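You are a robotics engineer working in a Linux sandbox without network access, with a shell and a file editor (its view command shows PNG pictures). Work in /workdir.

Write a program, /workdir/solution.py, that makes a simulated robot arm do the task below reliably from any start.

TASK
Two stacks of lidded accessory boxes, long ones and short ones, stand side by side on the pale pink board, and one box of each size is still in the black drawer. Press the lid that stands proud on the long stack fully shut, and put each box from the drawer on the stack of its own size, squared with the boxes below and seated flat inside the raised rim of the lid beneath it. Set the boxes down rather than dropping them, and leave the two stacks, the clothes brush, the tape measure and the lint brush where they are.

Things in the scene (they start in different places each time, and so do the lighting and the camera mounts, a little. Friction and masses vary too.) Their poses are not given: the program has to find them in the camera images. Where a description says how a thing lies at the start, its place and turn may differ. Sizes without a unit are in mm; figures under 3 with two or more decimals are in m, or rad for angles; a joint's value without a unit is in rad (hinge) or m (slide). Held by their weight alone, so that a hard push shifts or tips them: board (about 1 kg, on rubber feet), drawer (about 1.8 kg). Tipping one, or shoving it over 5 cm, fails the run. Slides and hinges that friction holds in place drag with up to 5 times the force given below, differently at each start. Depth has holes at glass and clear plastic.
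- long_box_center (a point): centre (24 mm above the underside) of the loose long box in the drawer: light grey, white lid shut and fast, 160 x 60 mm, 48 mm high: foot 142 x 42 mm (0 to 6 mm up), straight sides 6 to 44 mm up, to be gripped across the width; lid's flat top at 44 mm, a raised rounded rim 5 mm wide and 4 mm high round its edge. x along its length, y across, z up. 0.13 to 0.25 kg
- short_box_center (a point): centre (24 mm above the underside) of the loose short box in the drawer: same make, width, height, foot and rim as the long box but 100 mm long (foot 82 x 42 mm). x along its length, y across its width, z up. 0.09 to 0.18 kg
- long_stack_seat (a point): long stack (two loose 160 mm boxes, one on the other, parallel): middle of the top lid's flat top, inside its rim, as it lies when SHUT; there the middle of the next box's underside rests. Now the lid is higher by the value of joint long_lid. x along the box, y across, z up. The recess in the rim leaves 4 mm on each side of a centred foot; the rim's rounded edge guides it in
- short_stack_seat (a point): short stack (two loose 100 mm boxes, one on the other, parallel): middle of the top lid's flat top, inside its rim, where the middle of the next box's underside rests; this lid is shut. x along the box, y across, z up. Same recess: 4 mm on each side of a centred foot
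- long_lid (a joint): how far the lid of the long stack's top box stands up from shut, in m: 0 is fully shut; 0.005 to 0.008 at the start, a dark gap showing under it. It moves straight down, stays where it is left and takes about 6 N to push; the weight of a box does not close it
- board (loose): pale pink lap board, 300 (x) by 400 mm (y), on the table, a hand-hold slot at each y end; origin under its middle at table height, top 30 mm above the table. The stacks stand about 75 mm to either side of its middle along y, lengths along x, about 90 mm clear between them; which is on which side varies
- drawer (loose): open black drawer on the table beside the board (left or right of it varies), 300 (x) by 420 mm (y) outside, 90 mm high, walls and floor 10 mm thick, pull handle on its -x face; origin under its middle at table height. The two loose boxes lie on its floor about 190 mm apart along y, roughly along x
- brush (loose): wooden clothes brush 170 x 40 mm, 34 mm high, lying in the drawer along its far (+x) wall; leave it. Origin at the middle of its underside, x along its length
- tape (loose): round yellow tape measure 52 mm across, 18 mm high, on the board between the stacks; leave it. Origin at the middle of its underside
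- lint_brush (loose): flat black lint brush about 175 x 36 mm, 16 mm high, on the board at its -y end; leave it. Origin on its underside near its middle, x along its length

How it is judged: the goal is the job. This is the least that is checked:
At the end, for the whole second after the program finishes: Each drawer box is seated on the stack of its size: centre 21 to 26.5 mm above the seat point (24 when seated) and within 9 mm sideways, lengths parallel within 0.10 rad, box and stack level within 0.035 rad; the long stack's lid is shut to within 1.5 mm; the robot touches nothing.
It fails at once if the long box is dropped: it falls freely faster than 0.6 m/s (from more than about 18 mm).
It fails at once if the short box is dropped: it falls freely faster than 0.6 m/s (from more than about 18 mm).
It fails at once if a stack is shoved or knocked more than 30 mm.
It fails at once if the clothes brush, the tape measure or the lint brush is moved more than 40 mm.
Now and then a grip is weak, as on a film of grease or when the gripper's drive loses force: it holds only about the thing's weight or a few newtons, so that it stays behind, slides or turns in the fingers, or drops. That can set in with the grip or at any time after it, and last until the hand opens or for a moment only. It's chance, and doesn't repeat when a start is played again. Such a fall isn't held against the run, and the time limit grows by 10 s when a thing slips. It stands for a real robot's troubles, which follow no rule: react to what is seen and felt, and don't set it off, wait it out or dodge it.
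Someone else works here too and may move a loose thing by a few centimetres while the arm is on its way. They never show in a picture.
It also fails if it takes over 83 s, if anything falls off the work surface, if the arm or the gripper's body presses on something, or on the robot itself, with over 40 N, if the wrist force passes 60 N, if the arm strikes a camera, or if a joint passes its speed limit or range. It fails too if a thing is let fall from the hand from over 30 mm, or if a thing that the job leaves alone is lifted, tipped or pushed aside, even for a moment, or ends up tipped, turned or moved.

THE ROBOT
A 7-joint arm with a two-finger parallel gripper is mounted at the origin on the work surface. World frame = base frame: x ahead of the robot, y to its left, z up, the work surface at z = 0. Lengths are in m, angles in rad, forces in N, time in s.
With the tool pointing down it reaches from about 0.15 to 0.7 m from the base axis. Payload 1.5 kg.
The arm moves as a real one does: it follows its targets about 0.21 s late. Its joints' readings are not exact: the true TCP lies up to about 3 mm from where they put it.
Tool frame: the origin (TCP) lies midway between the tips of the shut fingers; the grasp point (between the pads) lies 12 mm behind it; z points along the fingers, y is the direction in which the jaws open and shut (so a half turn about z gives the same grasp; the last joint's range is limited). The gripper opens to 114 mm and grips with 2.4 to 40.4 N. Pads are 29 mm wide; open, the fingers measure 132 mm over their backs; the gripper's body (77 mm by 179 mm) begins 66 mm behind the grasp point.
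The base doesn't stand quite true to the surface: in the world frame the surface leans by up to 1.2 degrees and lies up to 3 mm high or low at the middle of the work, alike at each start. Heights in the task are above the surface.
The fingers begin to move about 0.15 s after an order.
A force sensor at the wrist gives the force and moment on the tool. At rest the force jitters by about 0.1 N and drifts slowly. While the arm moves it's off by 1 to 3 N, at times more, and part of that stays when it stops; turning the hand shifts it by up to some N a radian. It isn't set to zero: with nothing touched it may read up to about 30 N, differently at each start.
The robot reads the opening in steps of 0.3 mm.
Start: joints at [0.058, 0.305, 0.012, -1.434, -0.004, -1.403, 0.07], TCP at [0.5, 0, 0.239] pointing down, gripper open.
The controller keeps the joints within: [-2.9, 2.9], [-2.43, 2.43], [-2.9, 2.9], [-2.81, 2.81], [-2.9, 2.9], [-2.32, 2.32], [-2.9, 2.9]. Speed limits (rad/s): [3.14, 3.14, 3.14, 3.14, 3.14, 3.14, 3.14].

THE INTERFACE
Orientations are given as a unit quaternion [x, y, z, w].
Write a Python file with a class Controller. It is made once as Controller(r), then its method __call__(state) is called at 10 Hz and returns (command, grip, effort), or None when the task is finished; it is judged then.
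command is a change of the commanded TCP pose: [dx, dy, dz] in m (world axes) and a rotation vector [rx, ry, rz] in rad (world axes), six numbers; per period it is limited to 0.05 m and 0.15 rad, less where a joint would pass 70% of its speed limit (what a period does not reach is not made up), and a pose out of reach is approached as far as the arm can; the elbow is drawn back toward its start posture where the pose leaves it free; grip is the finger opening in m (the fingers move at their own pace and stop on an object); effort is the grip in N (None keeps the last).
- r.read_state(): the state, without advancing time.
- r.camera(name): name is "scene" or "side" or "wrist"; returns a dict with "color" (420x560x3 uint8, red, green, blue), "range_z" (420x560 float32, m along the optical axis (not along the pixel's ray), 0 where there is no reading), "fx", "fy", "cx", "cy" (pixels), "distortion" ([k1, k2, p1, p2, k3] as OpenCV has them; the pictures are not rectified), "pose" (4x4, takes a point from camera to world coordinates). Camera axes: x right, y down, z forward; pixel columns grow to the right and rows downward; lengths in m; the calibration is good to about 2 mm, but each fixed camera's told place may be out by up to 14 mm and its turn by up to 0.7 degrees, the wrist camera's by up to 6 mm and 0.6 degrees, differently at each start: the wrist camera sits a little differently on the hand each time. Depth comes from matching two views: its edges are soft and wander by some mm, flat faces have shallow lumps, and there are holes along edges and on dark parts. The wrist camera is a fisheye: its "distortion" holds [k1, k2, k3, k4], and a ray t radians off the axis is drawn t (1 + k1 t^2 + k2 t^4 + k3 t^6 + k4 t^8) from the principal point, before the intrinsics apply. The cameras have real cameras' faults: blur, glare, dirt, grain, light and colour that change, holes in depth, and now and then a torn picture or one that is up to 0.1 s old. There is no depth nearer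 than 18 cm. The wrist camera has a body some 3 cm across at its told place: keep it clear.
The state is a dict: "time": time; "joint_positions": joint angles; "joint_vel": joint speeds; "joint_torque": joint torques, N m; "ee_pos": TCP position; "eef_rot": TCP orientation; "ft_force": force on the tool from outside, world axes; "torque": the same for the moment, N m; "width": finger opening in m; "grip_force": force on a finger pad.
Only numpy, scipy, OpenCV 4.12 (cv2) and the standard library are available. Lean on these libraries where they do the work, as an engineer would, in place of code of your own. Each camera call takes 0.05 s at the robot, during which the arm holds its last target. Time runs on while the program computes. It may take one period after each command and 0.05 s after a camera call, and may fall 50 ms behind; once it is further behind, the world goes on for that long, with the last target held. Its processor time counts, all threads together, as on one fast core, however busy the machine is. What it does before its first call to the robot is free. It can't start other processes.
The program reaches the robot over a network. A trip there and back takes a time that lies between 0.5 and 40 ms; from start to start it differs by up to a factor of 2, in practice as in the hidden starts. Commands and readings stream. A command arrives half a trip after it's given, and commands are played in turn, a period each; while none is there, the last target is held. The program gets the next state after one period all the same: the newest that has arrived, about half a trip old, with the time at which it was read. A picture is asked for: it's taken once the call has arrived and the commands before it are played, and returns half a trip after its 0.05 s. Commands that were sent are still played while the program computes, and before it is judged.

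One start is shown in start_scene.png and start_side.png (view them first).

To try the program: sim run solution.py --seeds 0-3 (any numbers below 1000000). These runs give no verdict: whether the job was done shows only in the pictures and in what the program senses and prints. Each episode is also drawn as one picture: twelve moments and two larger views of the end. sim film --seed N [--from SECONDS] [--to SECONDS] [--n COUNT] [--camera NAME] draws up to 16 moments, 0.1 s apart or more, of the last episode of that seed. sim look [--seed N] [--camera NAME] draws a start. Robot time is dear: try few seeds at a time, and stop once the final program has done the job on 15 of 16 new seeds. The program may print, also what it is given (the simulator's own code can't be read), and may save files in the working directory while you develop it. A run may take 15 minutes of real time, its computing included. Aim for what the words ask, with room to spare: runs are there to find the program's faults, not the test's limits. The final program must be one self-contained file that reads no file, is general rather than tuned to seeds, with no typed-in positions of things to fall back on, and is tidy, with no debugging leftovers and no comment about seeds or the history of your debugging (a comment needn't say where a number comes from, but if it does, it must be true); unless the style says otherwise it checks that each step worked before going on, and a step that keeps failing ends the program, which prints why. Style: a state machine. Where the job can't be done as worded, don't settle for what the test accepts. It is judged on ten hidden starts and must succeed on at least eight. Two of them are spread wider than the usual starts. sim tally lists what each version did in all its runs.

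View /workdir/start_scene.png

View /workdir/start_side.png

```bash
cd /workdir; ls -la; sim --help; sim run --help; sim film --help; sim look --help; python3 -V; nproc; python3 -c "import matplotlib; print(1)"
```

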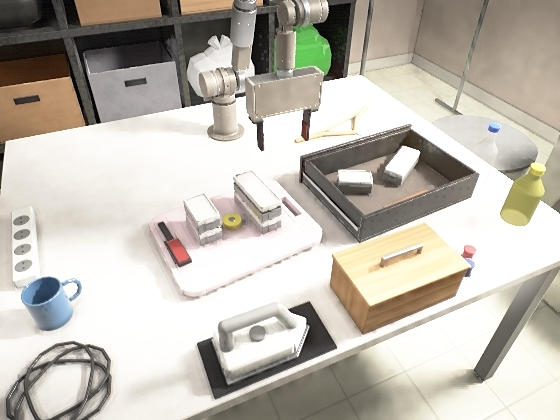

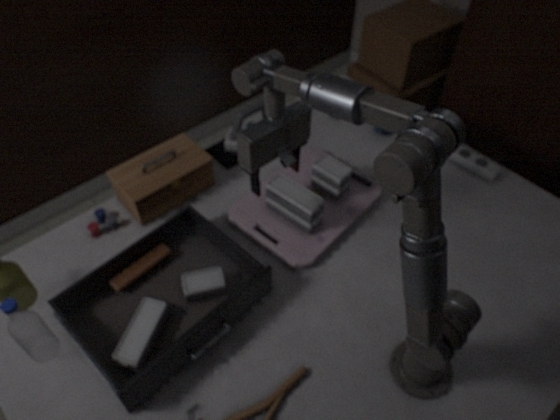

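```text
total 592
drwxr-xr-x  3 agent agent   4096 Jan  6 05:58 .
drwxr-xr-x 23 root  root    4096 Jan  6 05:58 ..
drwxr-xr-x  2 agent agent   4096 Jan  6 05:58 pics
-rw-r--r--  1 agent agent 292382 Jan  1  1970 start_scene.png
-rw-r--r--  1 agent agent 297891 Jan  1  1970 start_side.png
usage: sim [-h] {run,look,film,tally} ...

positional arguments:
  {run,look,film,tally}

options:
  -h, --help            show this help message and exit
usage: sim run [-h] [--seeds SEEDS] [--film] program

positional arguments:
  program

options:
  -h, --help     show this help message and exit
  --seeds SEEDS
  --film
usage: sim film [-h] [--seed SEED] [--from START] [--to STOP] [--n N]
                [--camera CAMERA]

options:
  -h, --help       show this help message and exit
  --seed SEED
  --from START
  --to STOP
  --n N
  --camera CAMERA
usage: sim look [-h] [--seed SEED] [--camera CAMERA]

options:
  -h, --help       show this help message and exit
  --seed SEED
  --camera CAMERA
Python 3.13.15
4
Traceback (most recent call last):
  File "<string>", line 1, in <module>
    import matplotlib; print(1)
    ^^^^^^^^^^^^^^^^^
ModuleNotFoundError: No module named 'matplotlib'
```

```bash
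cd /workdir; sim look --seed 1 --camera wrist; sim look --seed 1; sim look --seed 2;sim look --seed 3 --camera scene; ls pics; sim tally
```

```text
picture: /workdir/pics/look_1.png
picture: /workdir/pics/look_2.png
picture: /workdir/pics/look_3.png
picture: /workdir/pics/look_4.png
look_1.png
look_2.png
look_3.png
look_4.png
no runs yet
```

View /workdir/pics/look_1.png

View /workdir/pics/look_2.png

View /workdir/pics/look_3.png

View /workdir/pics/look_4.png

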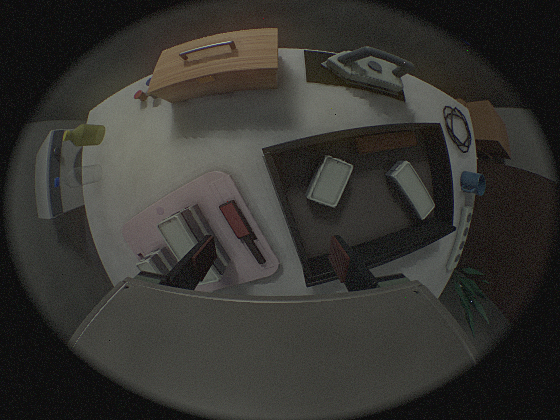

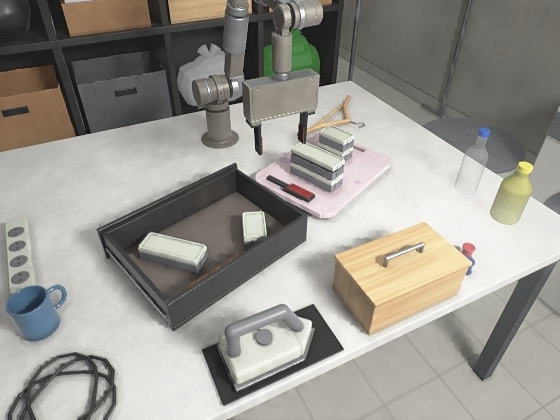

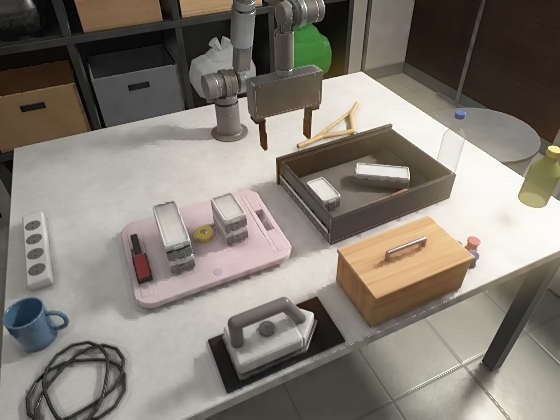

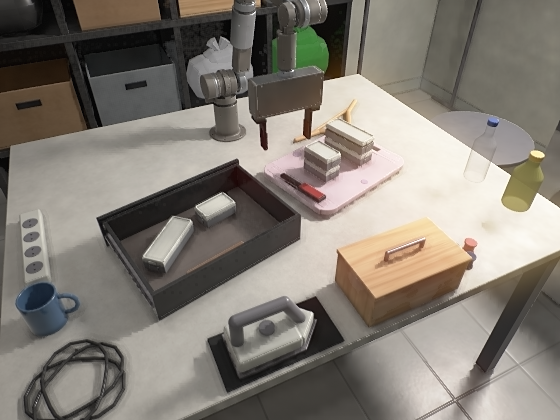

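```bash
mkdir -p /workdir/dev /workdir/data; cd /workdir; cat > dev/collect0.py <<'E'
import numpy as np, pickle, time, os
from scipy.spatial.transform import Rotation as R
class Controller:
    def __init__(s,r):
        s.r=r; s.log=[]; s.pics=[]; s.g=s.run(); 
    def snap(s,n,tag):
        c=s.r.camera(n); s.pics.append((tag,n,dict(c),s.r.read_state()))
    def move(s,p,yaw,n,settle=6):
        Rt=R.from_euler('z',yaw)*s.R0
        p0=s.p.copy(); dv=(Rt*s.R.inv()).as_rotvec(); u0=0
        for i in range(1,n+1):
            t=i/n; u=t*t*(3-2*t)
            yield np.r_[(np.array(p)-p0)*(u-u0),dv*(u-u0)],0.114,20
            u0=u
        s.p=np.array(p,float); s.R=Rt
        for i in range(settle): yield np.zeros(6),0.114,20
    def run(s):
        st=s.st; print(st)
        s.p=np.array(st['ee_pos']); s.R0=s.R=R.from_quat(st['eef_rot'])
        for n in('scene','side','wrist'): s.snap(n,'start')
        for k,(p,yaw) in enumerate([((.36,.2,.25),0),((.36,.2,.18),0),((.45,.2,.22),1.5),((.36,-.2,.25),0),((.36,-.2,.18),0),((.45,-.2,.22),-1.5)]):
            yield from s.move(p,yaw,20)
            s.snap('wrist',k); s.snap('wrist',k)
            print(s.st['time'],s.st['ee_pos'],s.st['ft_force'])
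        s.snap('scene','end');s.snap('side','end')
        pickle.dump((s.pics,s.log),open('/workdir/data/c0_%d.pkl'%int(time.time()*1000%1e9),'wb'))
    def __call__(s,st):
        s.st=st; s.log.append(dict(st))
        return next(s.g,None)
E
time sim run dev/collect0.py --seeds 0-2; ls -la data pics
```

```text
seed 0: ran (18.04 s)
  peaks (forces smoothed over 0.04 s; joint_speed as a share of its limit): {'wrist_N': 0.68, 'joint_speed': 0.37}
  printed:
    {'time': 0.0, 'joint_positions': array([ 5.92336909e-02,  3.04901521e-01,  1.45211542e-02, -1.43392552e+00,
            1.22289292e-03, -1.40283345e+00,  6.81194687e-02]), 'joint_vel': array([ 0.00294081, -0.00110901, -0.00167645,  0.00089186, -0.00281185,
            0.00211279, -0.00147595]), 'joint_torque': array([-6.57999710e-02, -1.97507187e+01, -6.17078569e-01,  1.05831833e+01,
           -4.37415096e-01, -2.70524456e-01,  8.79934518e-03]), 'ee_pos': array([0.49998567, 0.00350893, 0.23824326]), 'eef_rot': array([ 9.99993295e-01,  2.38064894e-03, -2.15279967e-04, -2.77411082e-03]), 'ft_force': array([  7.16019244,  14.03511434, -23.52624495]), 'torque': array([ 0.25505856, -0.18443038, -0.03410732]), 'grip_force': 0.0, 'width': 0.11416299999999999}
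    2.7917 [0.35938533 0.19578225 0.25029494] [  7.29584136  14.19808742 -23.75117043]
    5.525 [0.3598235  0.1963765  0.18012442] [  7.11661545  13.92858907 -23.4367408 ]
    8.2583 [0.45012117 0.19606353 0.22016176] [  0.81400276  10.03928978 -23.50857051]
    10.9917 [ 0.36074273 -0.20345277  0.24965315] [  7.04847522  14.27757381 -23.69376726]
    13.725 [ 0.35998265 -0.20350256  0.17942781] [  6.86874649  14.03516284 -23.47048515]
    16.4667 [ 0.45038182 -0.20285634  0.2200493 ] [ 11.42672126   7.85490886 -23.50008725]
seed 1: ran (17.95 s)
  peaks (forces smoothed over 0.04 s; joint_speed as a share of its limit): {'wrist_N': 0.68, 'joint_speed': 0.37}
  printed:
    {'time': 0.0, 'joint_positions': array([ 5.92467795e-02,  3.04913516e-01,  1.45029009e-02, -1.43393855e+00,
            1.22659030e-03, -1.40279883e+00,  6.80935980e-02]), 'joint_vel': array([ 0.00320817, -0.00043001,  0.00181177,  0.00247354, -0.00258234,
            0.00072499, -0.00095214]), 'joint_torque': array([-6.51563874e-02, -1.97459299e+01, -6.14776383e-01,  1.05888839e+01,
           -4.33149228e-01, -2.68685193e-01,  8.72436429e-03]), 'ee_pos': array([0.49999107, 0.00350855, 0.23823284]), 'eef_rot': array([ 9.99993273e-01,  2.39105900e-03, -2.10430330e-04, -2.77361494e-03]), 'ft_force': array([  2.16554601, -13.18527875,  -6.06130438]), 'torque': array([-0.03613197,  0.07839136, -0.1979426 ]), 'grip_force': 0.0, 'width': 0.11416299999999999}
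    2.7833 [0.35935108 0.19577501 0.25031154] [  2.2408099  -12.94956527  -5.86044721]
    5.5083 [0.35982415 0.19636275 0.18013591] [  2.23965167 -13.07285407  -5.82841369]
    8.2333 [0.45011832 0.19606345 0.22018252] [ 3.08843791 -7.89940688 -6.14377563]
    10.9583 [ 0.3607757  -0.20348204  0.24964751] [  2.26862555 -12.83998429  -5.77323927]
    13.6833 [ 0.35998087 -0.20350075  0.17941402] [  2.3917871  -13.12186063  -6.02874647]
    16.4083 [ 0.45039438 -0.20290512  0.22003946] [ -3.02432664 -12.67902967  -5.98390794]
seed 2: ran (18.07 s, 0.05 s of it while the program computed)
  peaks (forces smoothed over 0.04 s; joint_speed as a share of its limit): {'wrist_N': 0.68, 'joint_speed': 0.37}
  printed:
    {'time': 0.0, 'joint_positions': array([ 5.92643968e-02,  3.04913964e-01,  1.45113190e-02, -1.43392674e+00,
            1.21235018e-03, -1.40278833e+00,  6.81023208e-02]), 'joint_vel': array([ 0.00590885,  0.00029946,  0.00093342, -0.00044104, -0.00280804,
           -0.00020791, -0.00151731]), 'joint_torque': array([-6.58863642e-02, -1.97503255e+01, -6.21933733e-01,  1.05831311e+01,
           -4.36103133e-01, -2.70199442e-01,  3.61942113e-03]), 'ee_pos': array([0.49999971, 0.0035174 , 0.23823719]), 'eef_rot': array([ 9.99993266e-01,  2.40068728e-03, -1.99149297e-04, -2.76864499e-03]), 'ft_force': array([ -0.53290635,  -5.18457646, -20.13774462]), 'torque': array([ 0.35003651, -0.03103494, -0.00242749]), 'grip_force': 0.0, 'width': 0.11416299999999999}
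    2.7833 [0.35936313 0.19577062 0.25030302] [ -0.39501302  -5.21166132 -20.29678029]
    5.5167 [0.35982191 0.19637838 0.18013803] [ -0.70098021  -5.21954693 -19.83382902]
    8.25 [0.45011619 0.19607236 0.22017542] [ -1.18392902  -3.34890091 -20.08575755]
    10.9833 [ 0.36074202 -0.20345932  0.24965766] [ -0.45162681  -5.10878287 -20.16380114]
    13.7167 [ 0.35998373 -0.20350348  0.17942968] [ -0.41906024  -5.33682263 -20.01957524]
    16.45 [ 0.45036786 -0.20284675  0.22004956] [ -2.34864768  -5.89845837 -20.25980436]
seed 0 drawn, picture: /workdir/pics/film_3_0.png
seed 1 drawn, picture: /workdir/pics/film_3_1.png
seed 2 drawn, picture: /workdir/pics/film_3_2.png
3 run
data:
total 82304
drwxr-xr-x 2 agent agent     4096 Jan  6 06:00 .
drwxr-xr-x 5 agent agent     4096 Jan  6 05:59 ..
-rw-r--r-- 1 agent agent 28088388 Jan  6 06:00 c0_215228075.pkl
-rw-r--r-- 1 agent agent 28088388 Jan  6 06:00 c0_215228275.pkl
-rw-r--r-- 1 agent agent 28088388 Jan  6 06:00 c0_215228730.pkl

pics:
total 6648
drwxr-xr-x 2 agent agent    4096 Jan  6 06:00 .
drwxr-xr-x 5 agent agent    4096 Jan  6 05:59 ..
-rw-r--r-- 1 agent agent 1837334 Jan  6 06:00 film_3_0.png
-rw-r--r-- 1 agent agent 1804260 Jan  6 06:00 film_3_1.png
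-rw-r--r-- 1 agent agent 1815029 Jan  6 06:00 film_3_2.png
-rw-r--r-- 1 agent agent  440955 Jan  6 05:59 look_1.png
-rw-r--r-- 1 agent agent  300907 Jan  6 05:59 look_2.png
-rw-r--r-- 1 agent agent  292799 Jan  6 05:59 look_3.png
-rw-r--r-- 1 agent agent  293525 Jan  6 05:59 look_4.png

real	0m43.787s
user	0m0.031s
sys	0m0.034s
```

```bash
cd /workdir; cat > dev/v0.py <<'E'
import pickle,glob,numpy as np,cv2
from scipy.spatial.transform import Rotation as R
np.set_printoptions(precision=4,suppress=True,linewidth=150)
for k,f in enumerate(sorted(glob.glob('data/c0*'))):
    pics,log=pickle.load(open(f,'rb'))
    print(f,log[0]['ft_force'])
    for tag,n,c,st in pics[:4]+pics[7:8]:
        print(tag,n,[c[x] for x in('fx','fy','cx','cy','distortion')],c.keys())
        if n=='wrist':
            T=np.eye(4);T[:3,:3]=R.from_quat(st['eef_rot']).as_matrix();T[:3,3]=st['ee_pos']
            print(np.linalg.inv(T)@c['pose'])
        else: print(c['pose'])
    rows=[]
    for tag,n,c,st in pics[3:15:2]:
        d=c['range_z'];dv=cv2.applyColorMap(np.clip((d-.15)/.35*255,0,255).astype('u1'),cv2.COLORMAP_TURBO);dv[d==0]=0
        rows.append(np.vstack([c['color'][...,::-1],dv]))
    cv2.imwrite(f'pics/v{k}.png',np.vstack([np.hstack(rows[:3]),np.hstack(rows[3:])]))
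E
python3 dev/v0.py
```

View /workdir/pics/v0.png

```text
data/c0_215228075.pkl [ -0.5329  -5.1846 -20.1377]
start scene [425.91499999999996, 425.91499999999996, 276.805, 189.98749999999998, array([0., 0., 0., 0., 0.])] dict_keys(['color', 'range_z', 'fx', 'fy', 'cx', 'cy', 'distortion', 'pose'])
[[ 0.4124  0.5584 -0.7198  1.3536]
 [ 0.9109 -0.264   0.3171 -0.3938]
 [-0.013  -0.7864 -0.6175  0.8212]
 [ 0.      0.      0.      1.    ]]
start side [468.37, 468.37, 279.5, 209.5, array([0., 0., 0., 0., 0.])] dict_keys(['color', 'range_z', 'fx', 'fy', 'cx', 'cy', 'distortion', 'pose'])
[[-0.6887 -0.5522  0.4699 -0.0836]
 [-0.725   0.5255 -0.4451  0.5546]
 [-0.0012 -0.6472 -0.7623  1.0729]
 [ 0.      0.      0.      1.    ]]
start wrist [189.95666666666668, 169.06166666666667, 279.37166666666667, 215.15833333333333, array([-0.0148, -0.0311,  0.0097, -0.001 ])] dict_keys(['color', 'range_z', 'fx', 'fy', 'cx', 'cy', 'distortion', 'pose'])
[[ 0.0003 -0.9559 -0.2938  0.0843]
 [ 1.     -0.0002  0.0014  0.0046]
 [-0.0014 -0.2938  0.9559 -0.1657]
 [ 0.      0.      0.      1.    ]]
0 wrist [189.95666666666668, 169.06166666666667, 279.37166666666667, 215.15833333333333, array([-0.0148, -0.0311,  0.0097, -0.001 ])] dict_keys(['color', 'range_z', 'fx', 'fy', 'cx', 'cy', 'distortion', 'pose'])
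[[ 0.0005 -0.9559 -0.2938  0.0845]
 [ 1.      0.0001  0.0013  0.0045]
 [-0.0012 -0.2938  0.9559 -0.1657]
 [ 0.      0.      0.      1.    ]]
2 wrist [189.95666666666668, 169.06166666666667, 279.37166666666667, 215.15833333333333, array([-0.0148, -0.0311,  0.0097, -0.001 ])] dict_keys(['color', 'range_z', 'fx', 'fy', 'cx', 'cy', 'distortion', 'pose'])
[[ 0.0002 -0.9558 -0.2939  0.0843]
 [ 1.     -0.0001  0.0012  0.0045]
 [-0.0012 -0.2939  0.9558 -0.1656]
 [ 0.      0.      0.      1.    ]]
data/c0_215228275.pkl [  2.1655 -13.1853  -6.0613]
start scene [425.91499999999996, 425.91499999999996, 276.805, 189.98749999999998, array([0., 0., 0., 0., 0.])] dict_keys(['color', 'range_z', 'fx', 'fy', 'cx', 'cy', 'distortion', 'pose'])
[[ 0.4377  0.5429 -0.7167  1.343 ]
 [ 0.899  -0.2545  0.3563 -0.4254]
 [ 0.011  -0.8003 -0.5995  0.7973]
 [ 0.      0.      0.      1.    ]]
start side [468.37, 468.37, 279.5, 209.5, array([0., 0., 0., 0., 0.])] dict_keys(['color', 'range_z', 'fx', 'fy', 'cx', 'cy', 'distortion', 'pose'])
[[-0.706  -0.5404  0.4576 -0.0823]
 [-0.7081  0.5463 -0.4474  0.5458]
 [-0.0082 -0.6399 -0.7684  1.0497]
 [ 0.      0.      0.      1.    ]]
start wrist [189.95666666666668, 169.06166666666667, 279.37166666666667, 215.15833333333333, array([-0.0148, -0.0311,  0.0097, -0.001 ])] dict_keys(['color', 'range_z', 'fx', 'fy', 'cx', 'cy', 'distortion', 'pose'])
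[[ 0.0002 -0.9558 -0.2939  0.0843]
 [ 1.     -0.0002  0.0013  0.0046]
 [-0.0013 -0.2939  0.9558 -0.1657]
 [ 0.      0.      0.      1.    ]]
0 wrist [189.95666666666668, 169.06166666666667, 279.37166666666667, 215.15833333333333, array([-0.0148, -0.0311,  0.0097, -0.001 ])] dict_keys(['color', 'range_z', 'fx', 'fy', 'cx', 'cy', 'distortion', 'pose'])
[[ 0.0006 -0.9559 -0.2938  0.0845]
 [ 1.      0.0002  0.0013  0.0044]
 [-0.0012 -0.2938  0.9559 -0.1657]
 [ 0.      0.      0.      1.    ]]
2 wrist [189.95666666666668, 169.06166666666667, 279.37166666666667, 215.15833333333333, array([-0.0148, -0.0311,  0.0097, -0.001 ])] dict_keys(['color', 'range_z', 'fx', 'fy', 'cx', 'cy', 'distortion', 'pose'])
[[ 0.0002 -0.9558 -0.2939  0.0843]
 [ 1.     -0.0001  0.0012  0.0045]
 [-0.0012 -0.2939  0.9558 -0.1656]
 [ 0.      0.      0.      1.    ]]
data/c0_215228730.pkl [  7.1602  14.0351 -23.5262]
start scene [425.91499999999996, 425.91499999999996, 276.805, 189.98749999999998, array([0., 0., 0., 0., 0.])] dict_keys(['color', 'range_z', 'fx', 'fy', 'cx', 'cy', 'distortion', 'pose'])
[[ 0.4193  0.563  -0.7121  1.337 ]
 [ 0.9078 -0.2543  0.3335 -0.4065]
 [ 0.0066 -0.7863 -0.6178  0.8434]
 [ 0.      0.      0.      1.    ]]
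start side [468.37, 468.37, 279.5, 209.5, array([0., 0., 0., 0., 0.])] dict_keys(['color', 'range_z', 'fx', 'fy', 'cx', 'cy', 'distortion', 'pose'])
[[-0.6788 -0.5703  0.4625 -0.0821]
 [-0.7341  0.5139 -0.4438  0.5323]
 [ 0.0154 -0.6408 -0.7675  1.0343]
 [ 0.      0.      0.      1.    ]]
start wrist [189.95666666666668, 169.06166666666667, 279.37166666666667, 215.15833333333333, array([-0.0148, -0.0311,  0.0097, -0.001 ])] dict_keys(['color', 'range_z', 'fx', 'fy', 'cx', 'cy', 'distortion', 'pose'])
[[ 0.0003 -0.9558 -0.2939  0.0843]
 [ 1.     -0.0001  0.0013  0.0045]
 [-0.0013 -0.2939  0.9558 -0.1657]
 [ 0.      0.      0.      1.    ]]
0 wrist [189.95666666666668, 169.06166666666667, 279.37166666666667, 215.15833333333333, array([-0.0148, -0.0311,  0.0097, -0.001 ])] dict_keys(['color', 'range_z', 'fx', 'fy', 'cx', 'cy', 'distortion', 'pose'])
[[ 0.0005 -0.9559 -0.2938  0.0845]
 [ 1.      0.0002  0.0013  0.0044]
 [-0.0012 -0.2938  0.9559 -0.1657]
 [ 0.      0.      0.      1.    ]]
2 wrist [189.95666666666668, 169.06166666666667, 279.37166666666667, 215.15833333333333, array([-0.0148, -0.0311,  0.0097, -0.001 ])] dict_keys(['color', 'range_z', 'fx', 'fy', 'cx', 'cy', 'distortion', 'pose'])
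[[ 0.0002 -0.9558 -0.2939  0.0843]
 [ 1.     -0.0001  0.0012  0.0045]
 [-0.0012 -0.2939  0.9558 -0.1656]
 [ 0.      0.      0.      1.    ]]
```

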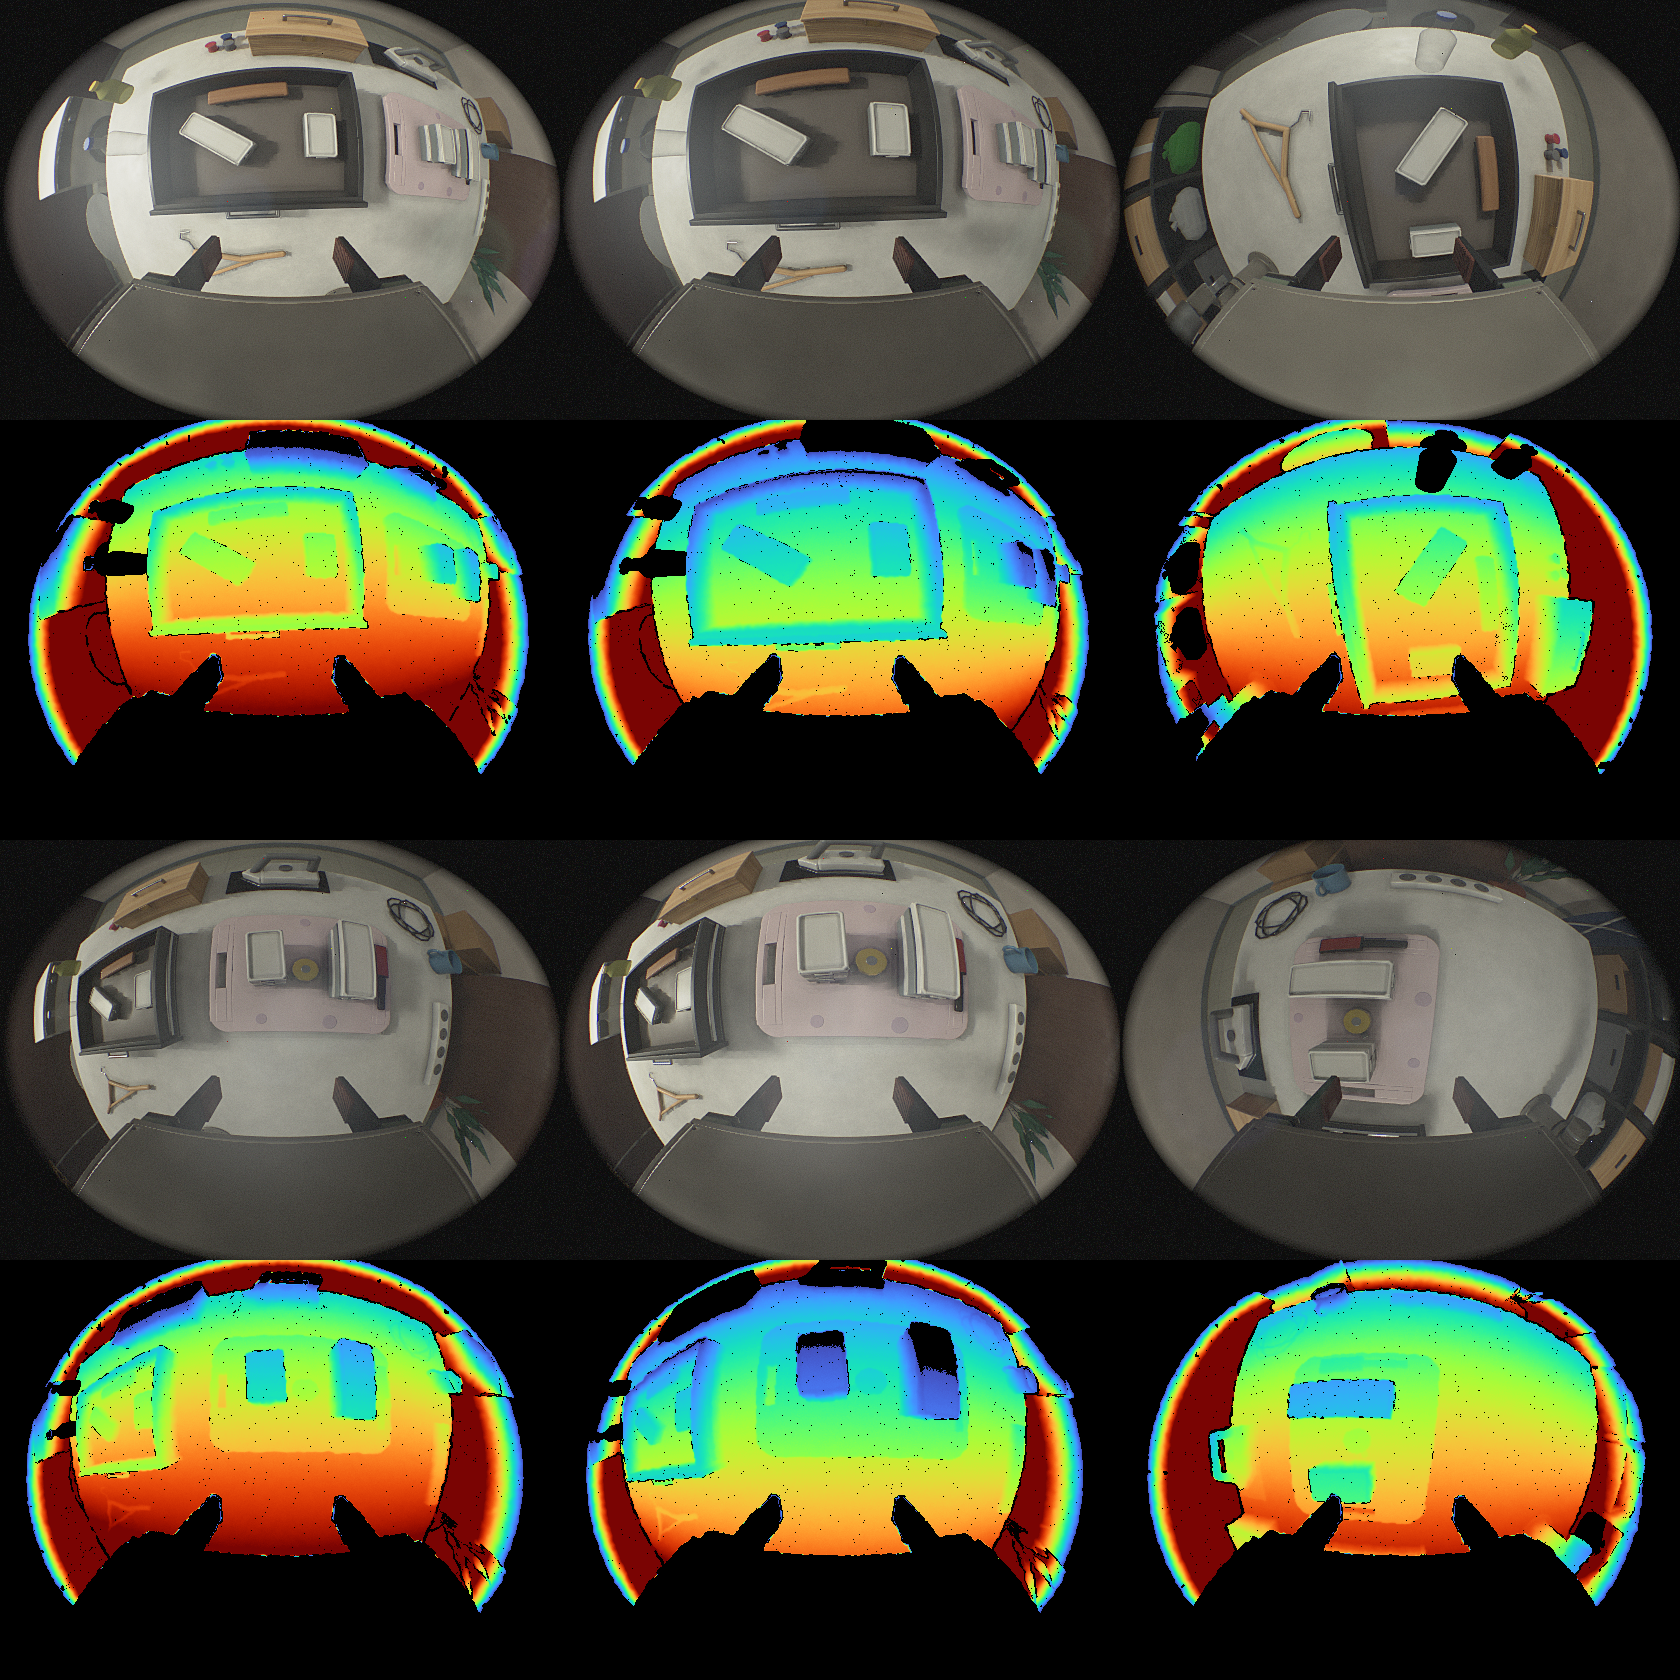

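```bash
cd /workdir; cat > dev/lib.py <<'E'
import pickle,glob,numpy as np,cv2
from scipy.spatial.transform import Rotation as R
np.set_printoptions(precision=4,suppress=True,linewidth=170)
def K(c): return np.array([[c['fx'],0,c['cx']],[0,c['fy'],c['cy']],[0,0,1.]])
def rays(c,fish):
    u,v=np.meshgrid(np.arange(560.),np.arange(420.));x=(u-c['cx'])/c['fx'];y=(v-c['cy'])/c['fy']
    if fish:
        t=np.linspace(0,1.5,500);k=c['distortion'];td=t*(1+k[0]*t**2+k[1]*t**4+k[2]*t**6+k[3]*t**8)
        r=np.hypot(x,y)+1e-9;s=np.tan(np.interp(r,td,t))/r;x=x*s;y=y*s
    return np.dstack([x,y,np.ones_like(x)])
def cloud(c,fish):
    P=rays(c,fish)*c['range_z'][...,None];return P@c['pose'][:3,:3].T+c['pose'][:3,3]
def proj(c,P):
    p=(P-c['pose'][:3,3])@c['pose'][:3,:3];r=np.hypot(p[...,0],p[...,1])+1e-12;t=np.arctan2(r,p[...,2]);k=c['distortion']
    td=t*(1+k[0]*t**2+k[1]*t**4+k[2]*t**6+k[3]*t**8)
    return np.stack([c['cx']+c['fx']*td*p[...,0]/r,c['cy']+c['fy']*td*p[...,1]/r],-1)
E
cat > dev/v1.py <<'E'
from lib import *
rows=[]
for k,f in enumerate(sorted(glob.glob('data/c0*'))):
    pics,log=pickle.load(open(f,'rb'))
    i=[9,3,9][k]; j=[5,11,5][k]
    row=[]
    for i,z in((i,.12),(j,.055)):
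        c=pics[i][2];P=cloud(c,1)
        m=(c['range_z']>0)&(abs(P[...,2]-z)<.012)&(np.hypot(P[...,0]-.45,P[...,1]-pics[i][3]['ee_pos'][1])<.2)
        v,u=np.nonzero(m);u0=int(np.median(u));v0=int(np.median(v))
        sl=np.s_[max(v0-60,0):max(v0-60,0)+120,u0-100:u0+100]
        hv=cv2.applyColorMap(np.clip((P[...,2]-z+.015)/.03*255,0,255).astype('u1'),cv2.COLORMAP_TURBO);hv[c['range_z']==0]=0
        rows.append(np.hstack([cv2.resize(a[sl],None,fx=4,fy=4,interpolation=cv2.INTER_NEAREST) for a in(c['color'][...,::-1],hv)]))
cv2.imwrite('pics/a.png',np.vstack(rows[:3]));cv2.imwrite('pics/b.png',np.vstack(rows[3:]))
rows=[]
for k,f in enumerate(sorted(glob.glob('data/c0*'))):
    pics,log=pickle.load(open(f,'rb'));row=[]
    for i in range(3):
        c=pics[i][2];P=cloud(c,i==2)
        hv=cv2.applyColorMap(np.clip((P[...,2]+.02)/.17*255,0,255).astype('u1'),cv2.COLORMAP_TURBO);hv[c['range_z']==0]=0;row.append(hv)
    rows.append(np.hstack(row))
cv2.imwrite('pics/c.png',np.vstack(rows))
E
python3 dev/v1.py
```

View /workdir/pics/a.png

View /workdir/pics/b.png

View /workdir/pics/c.png

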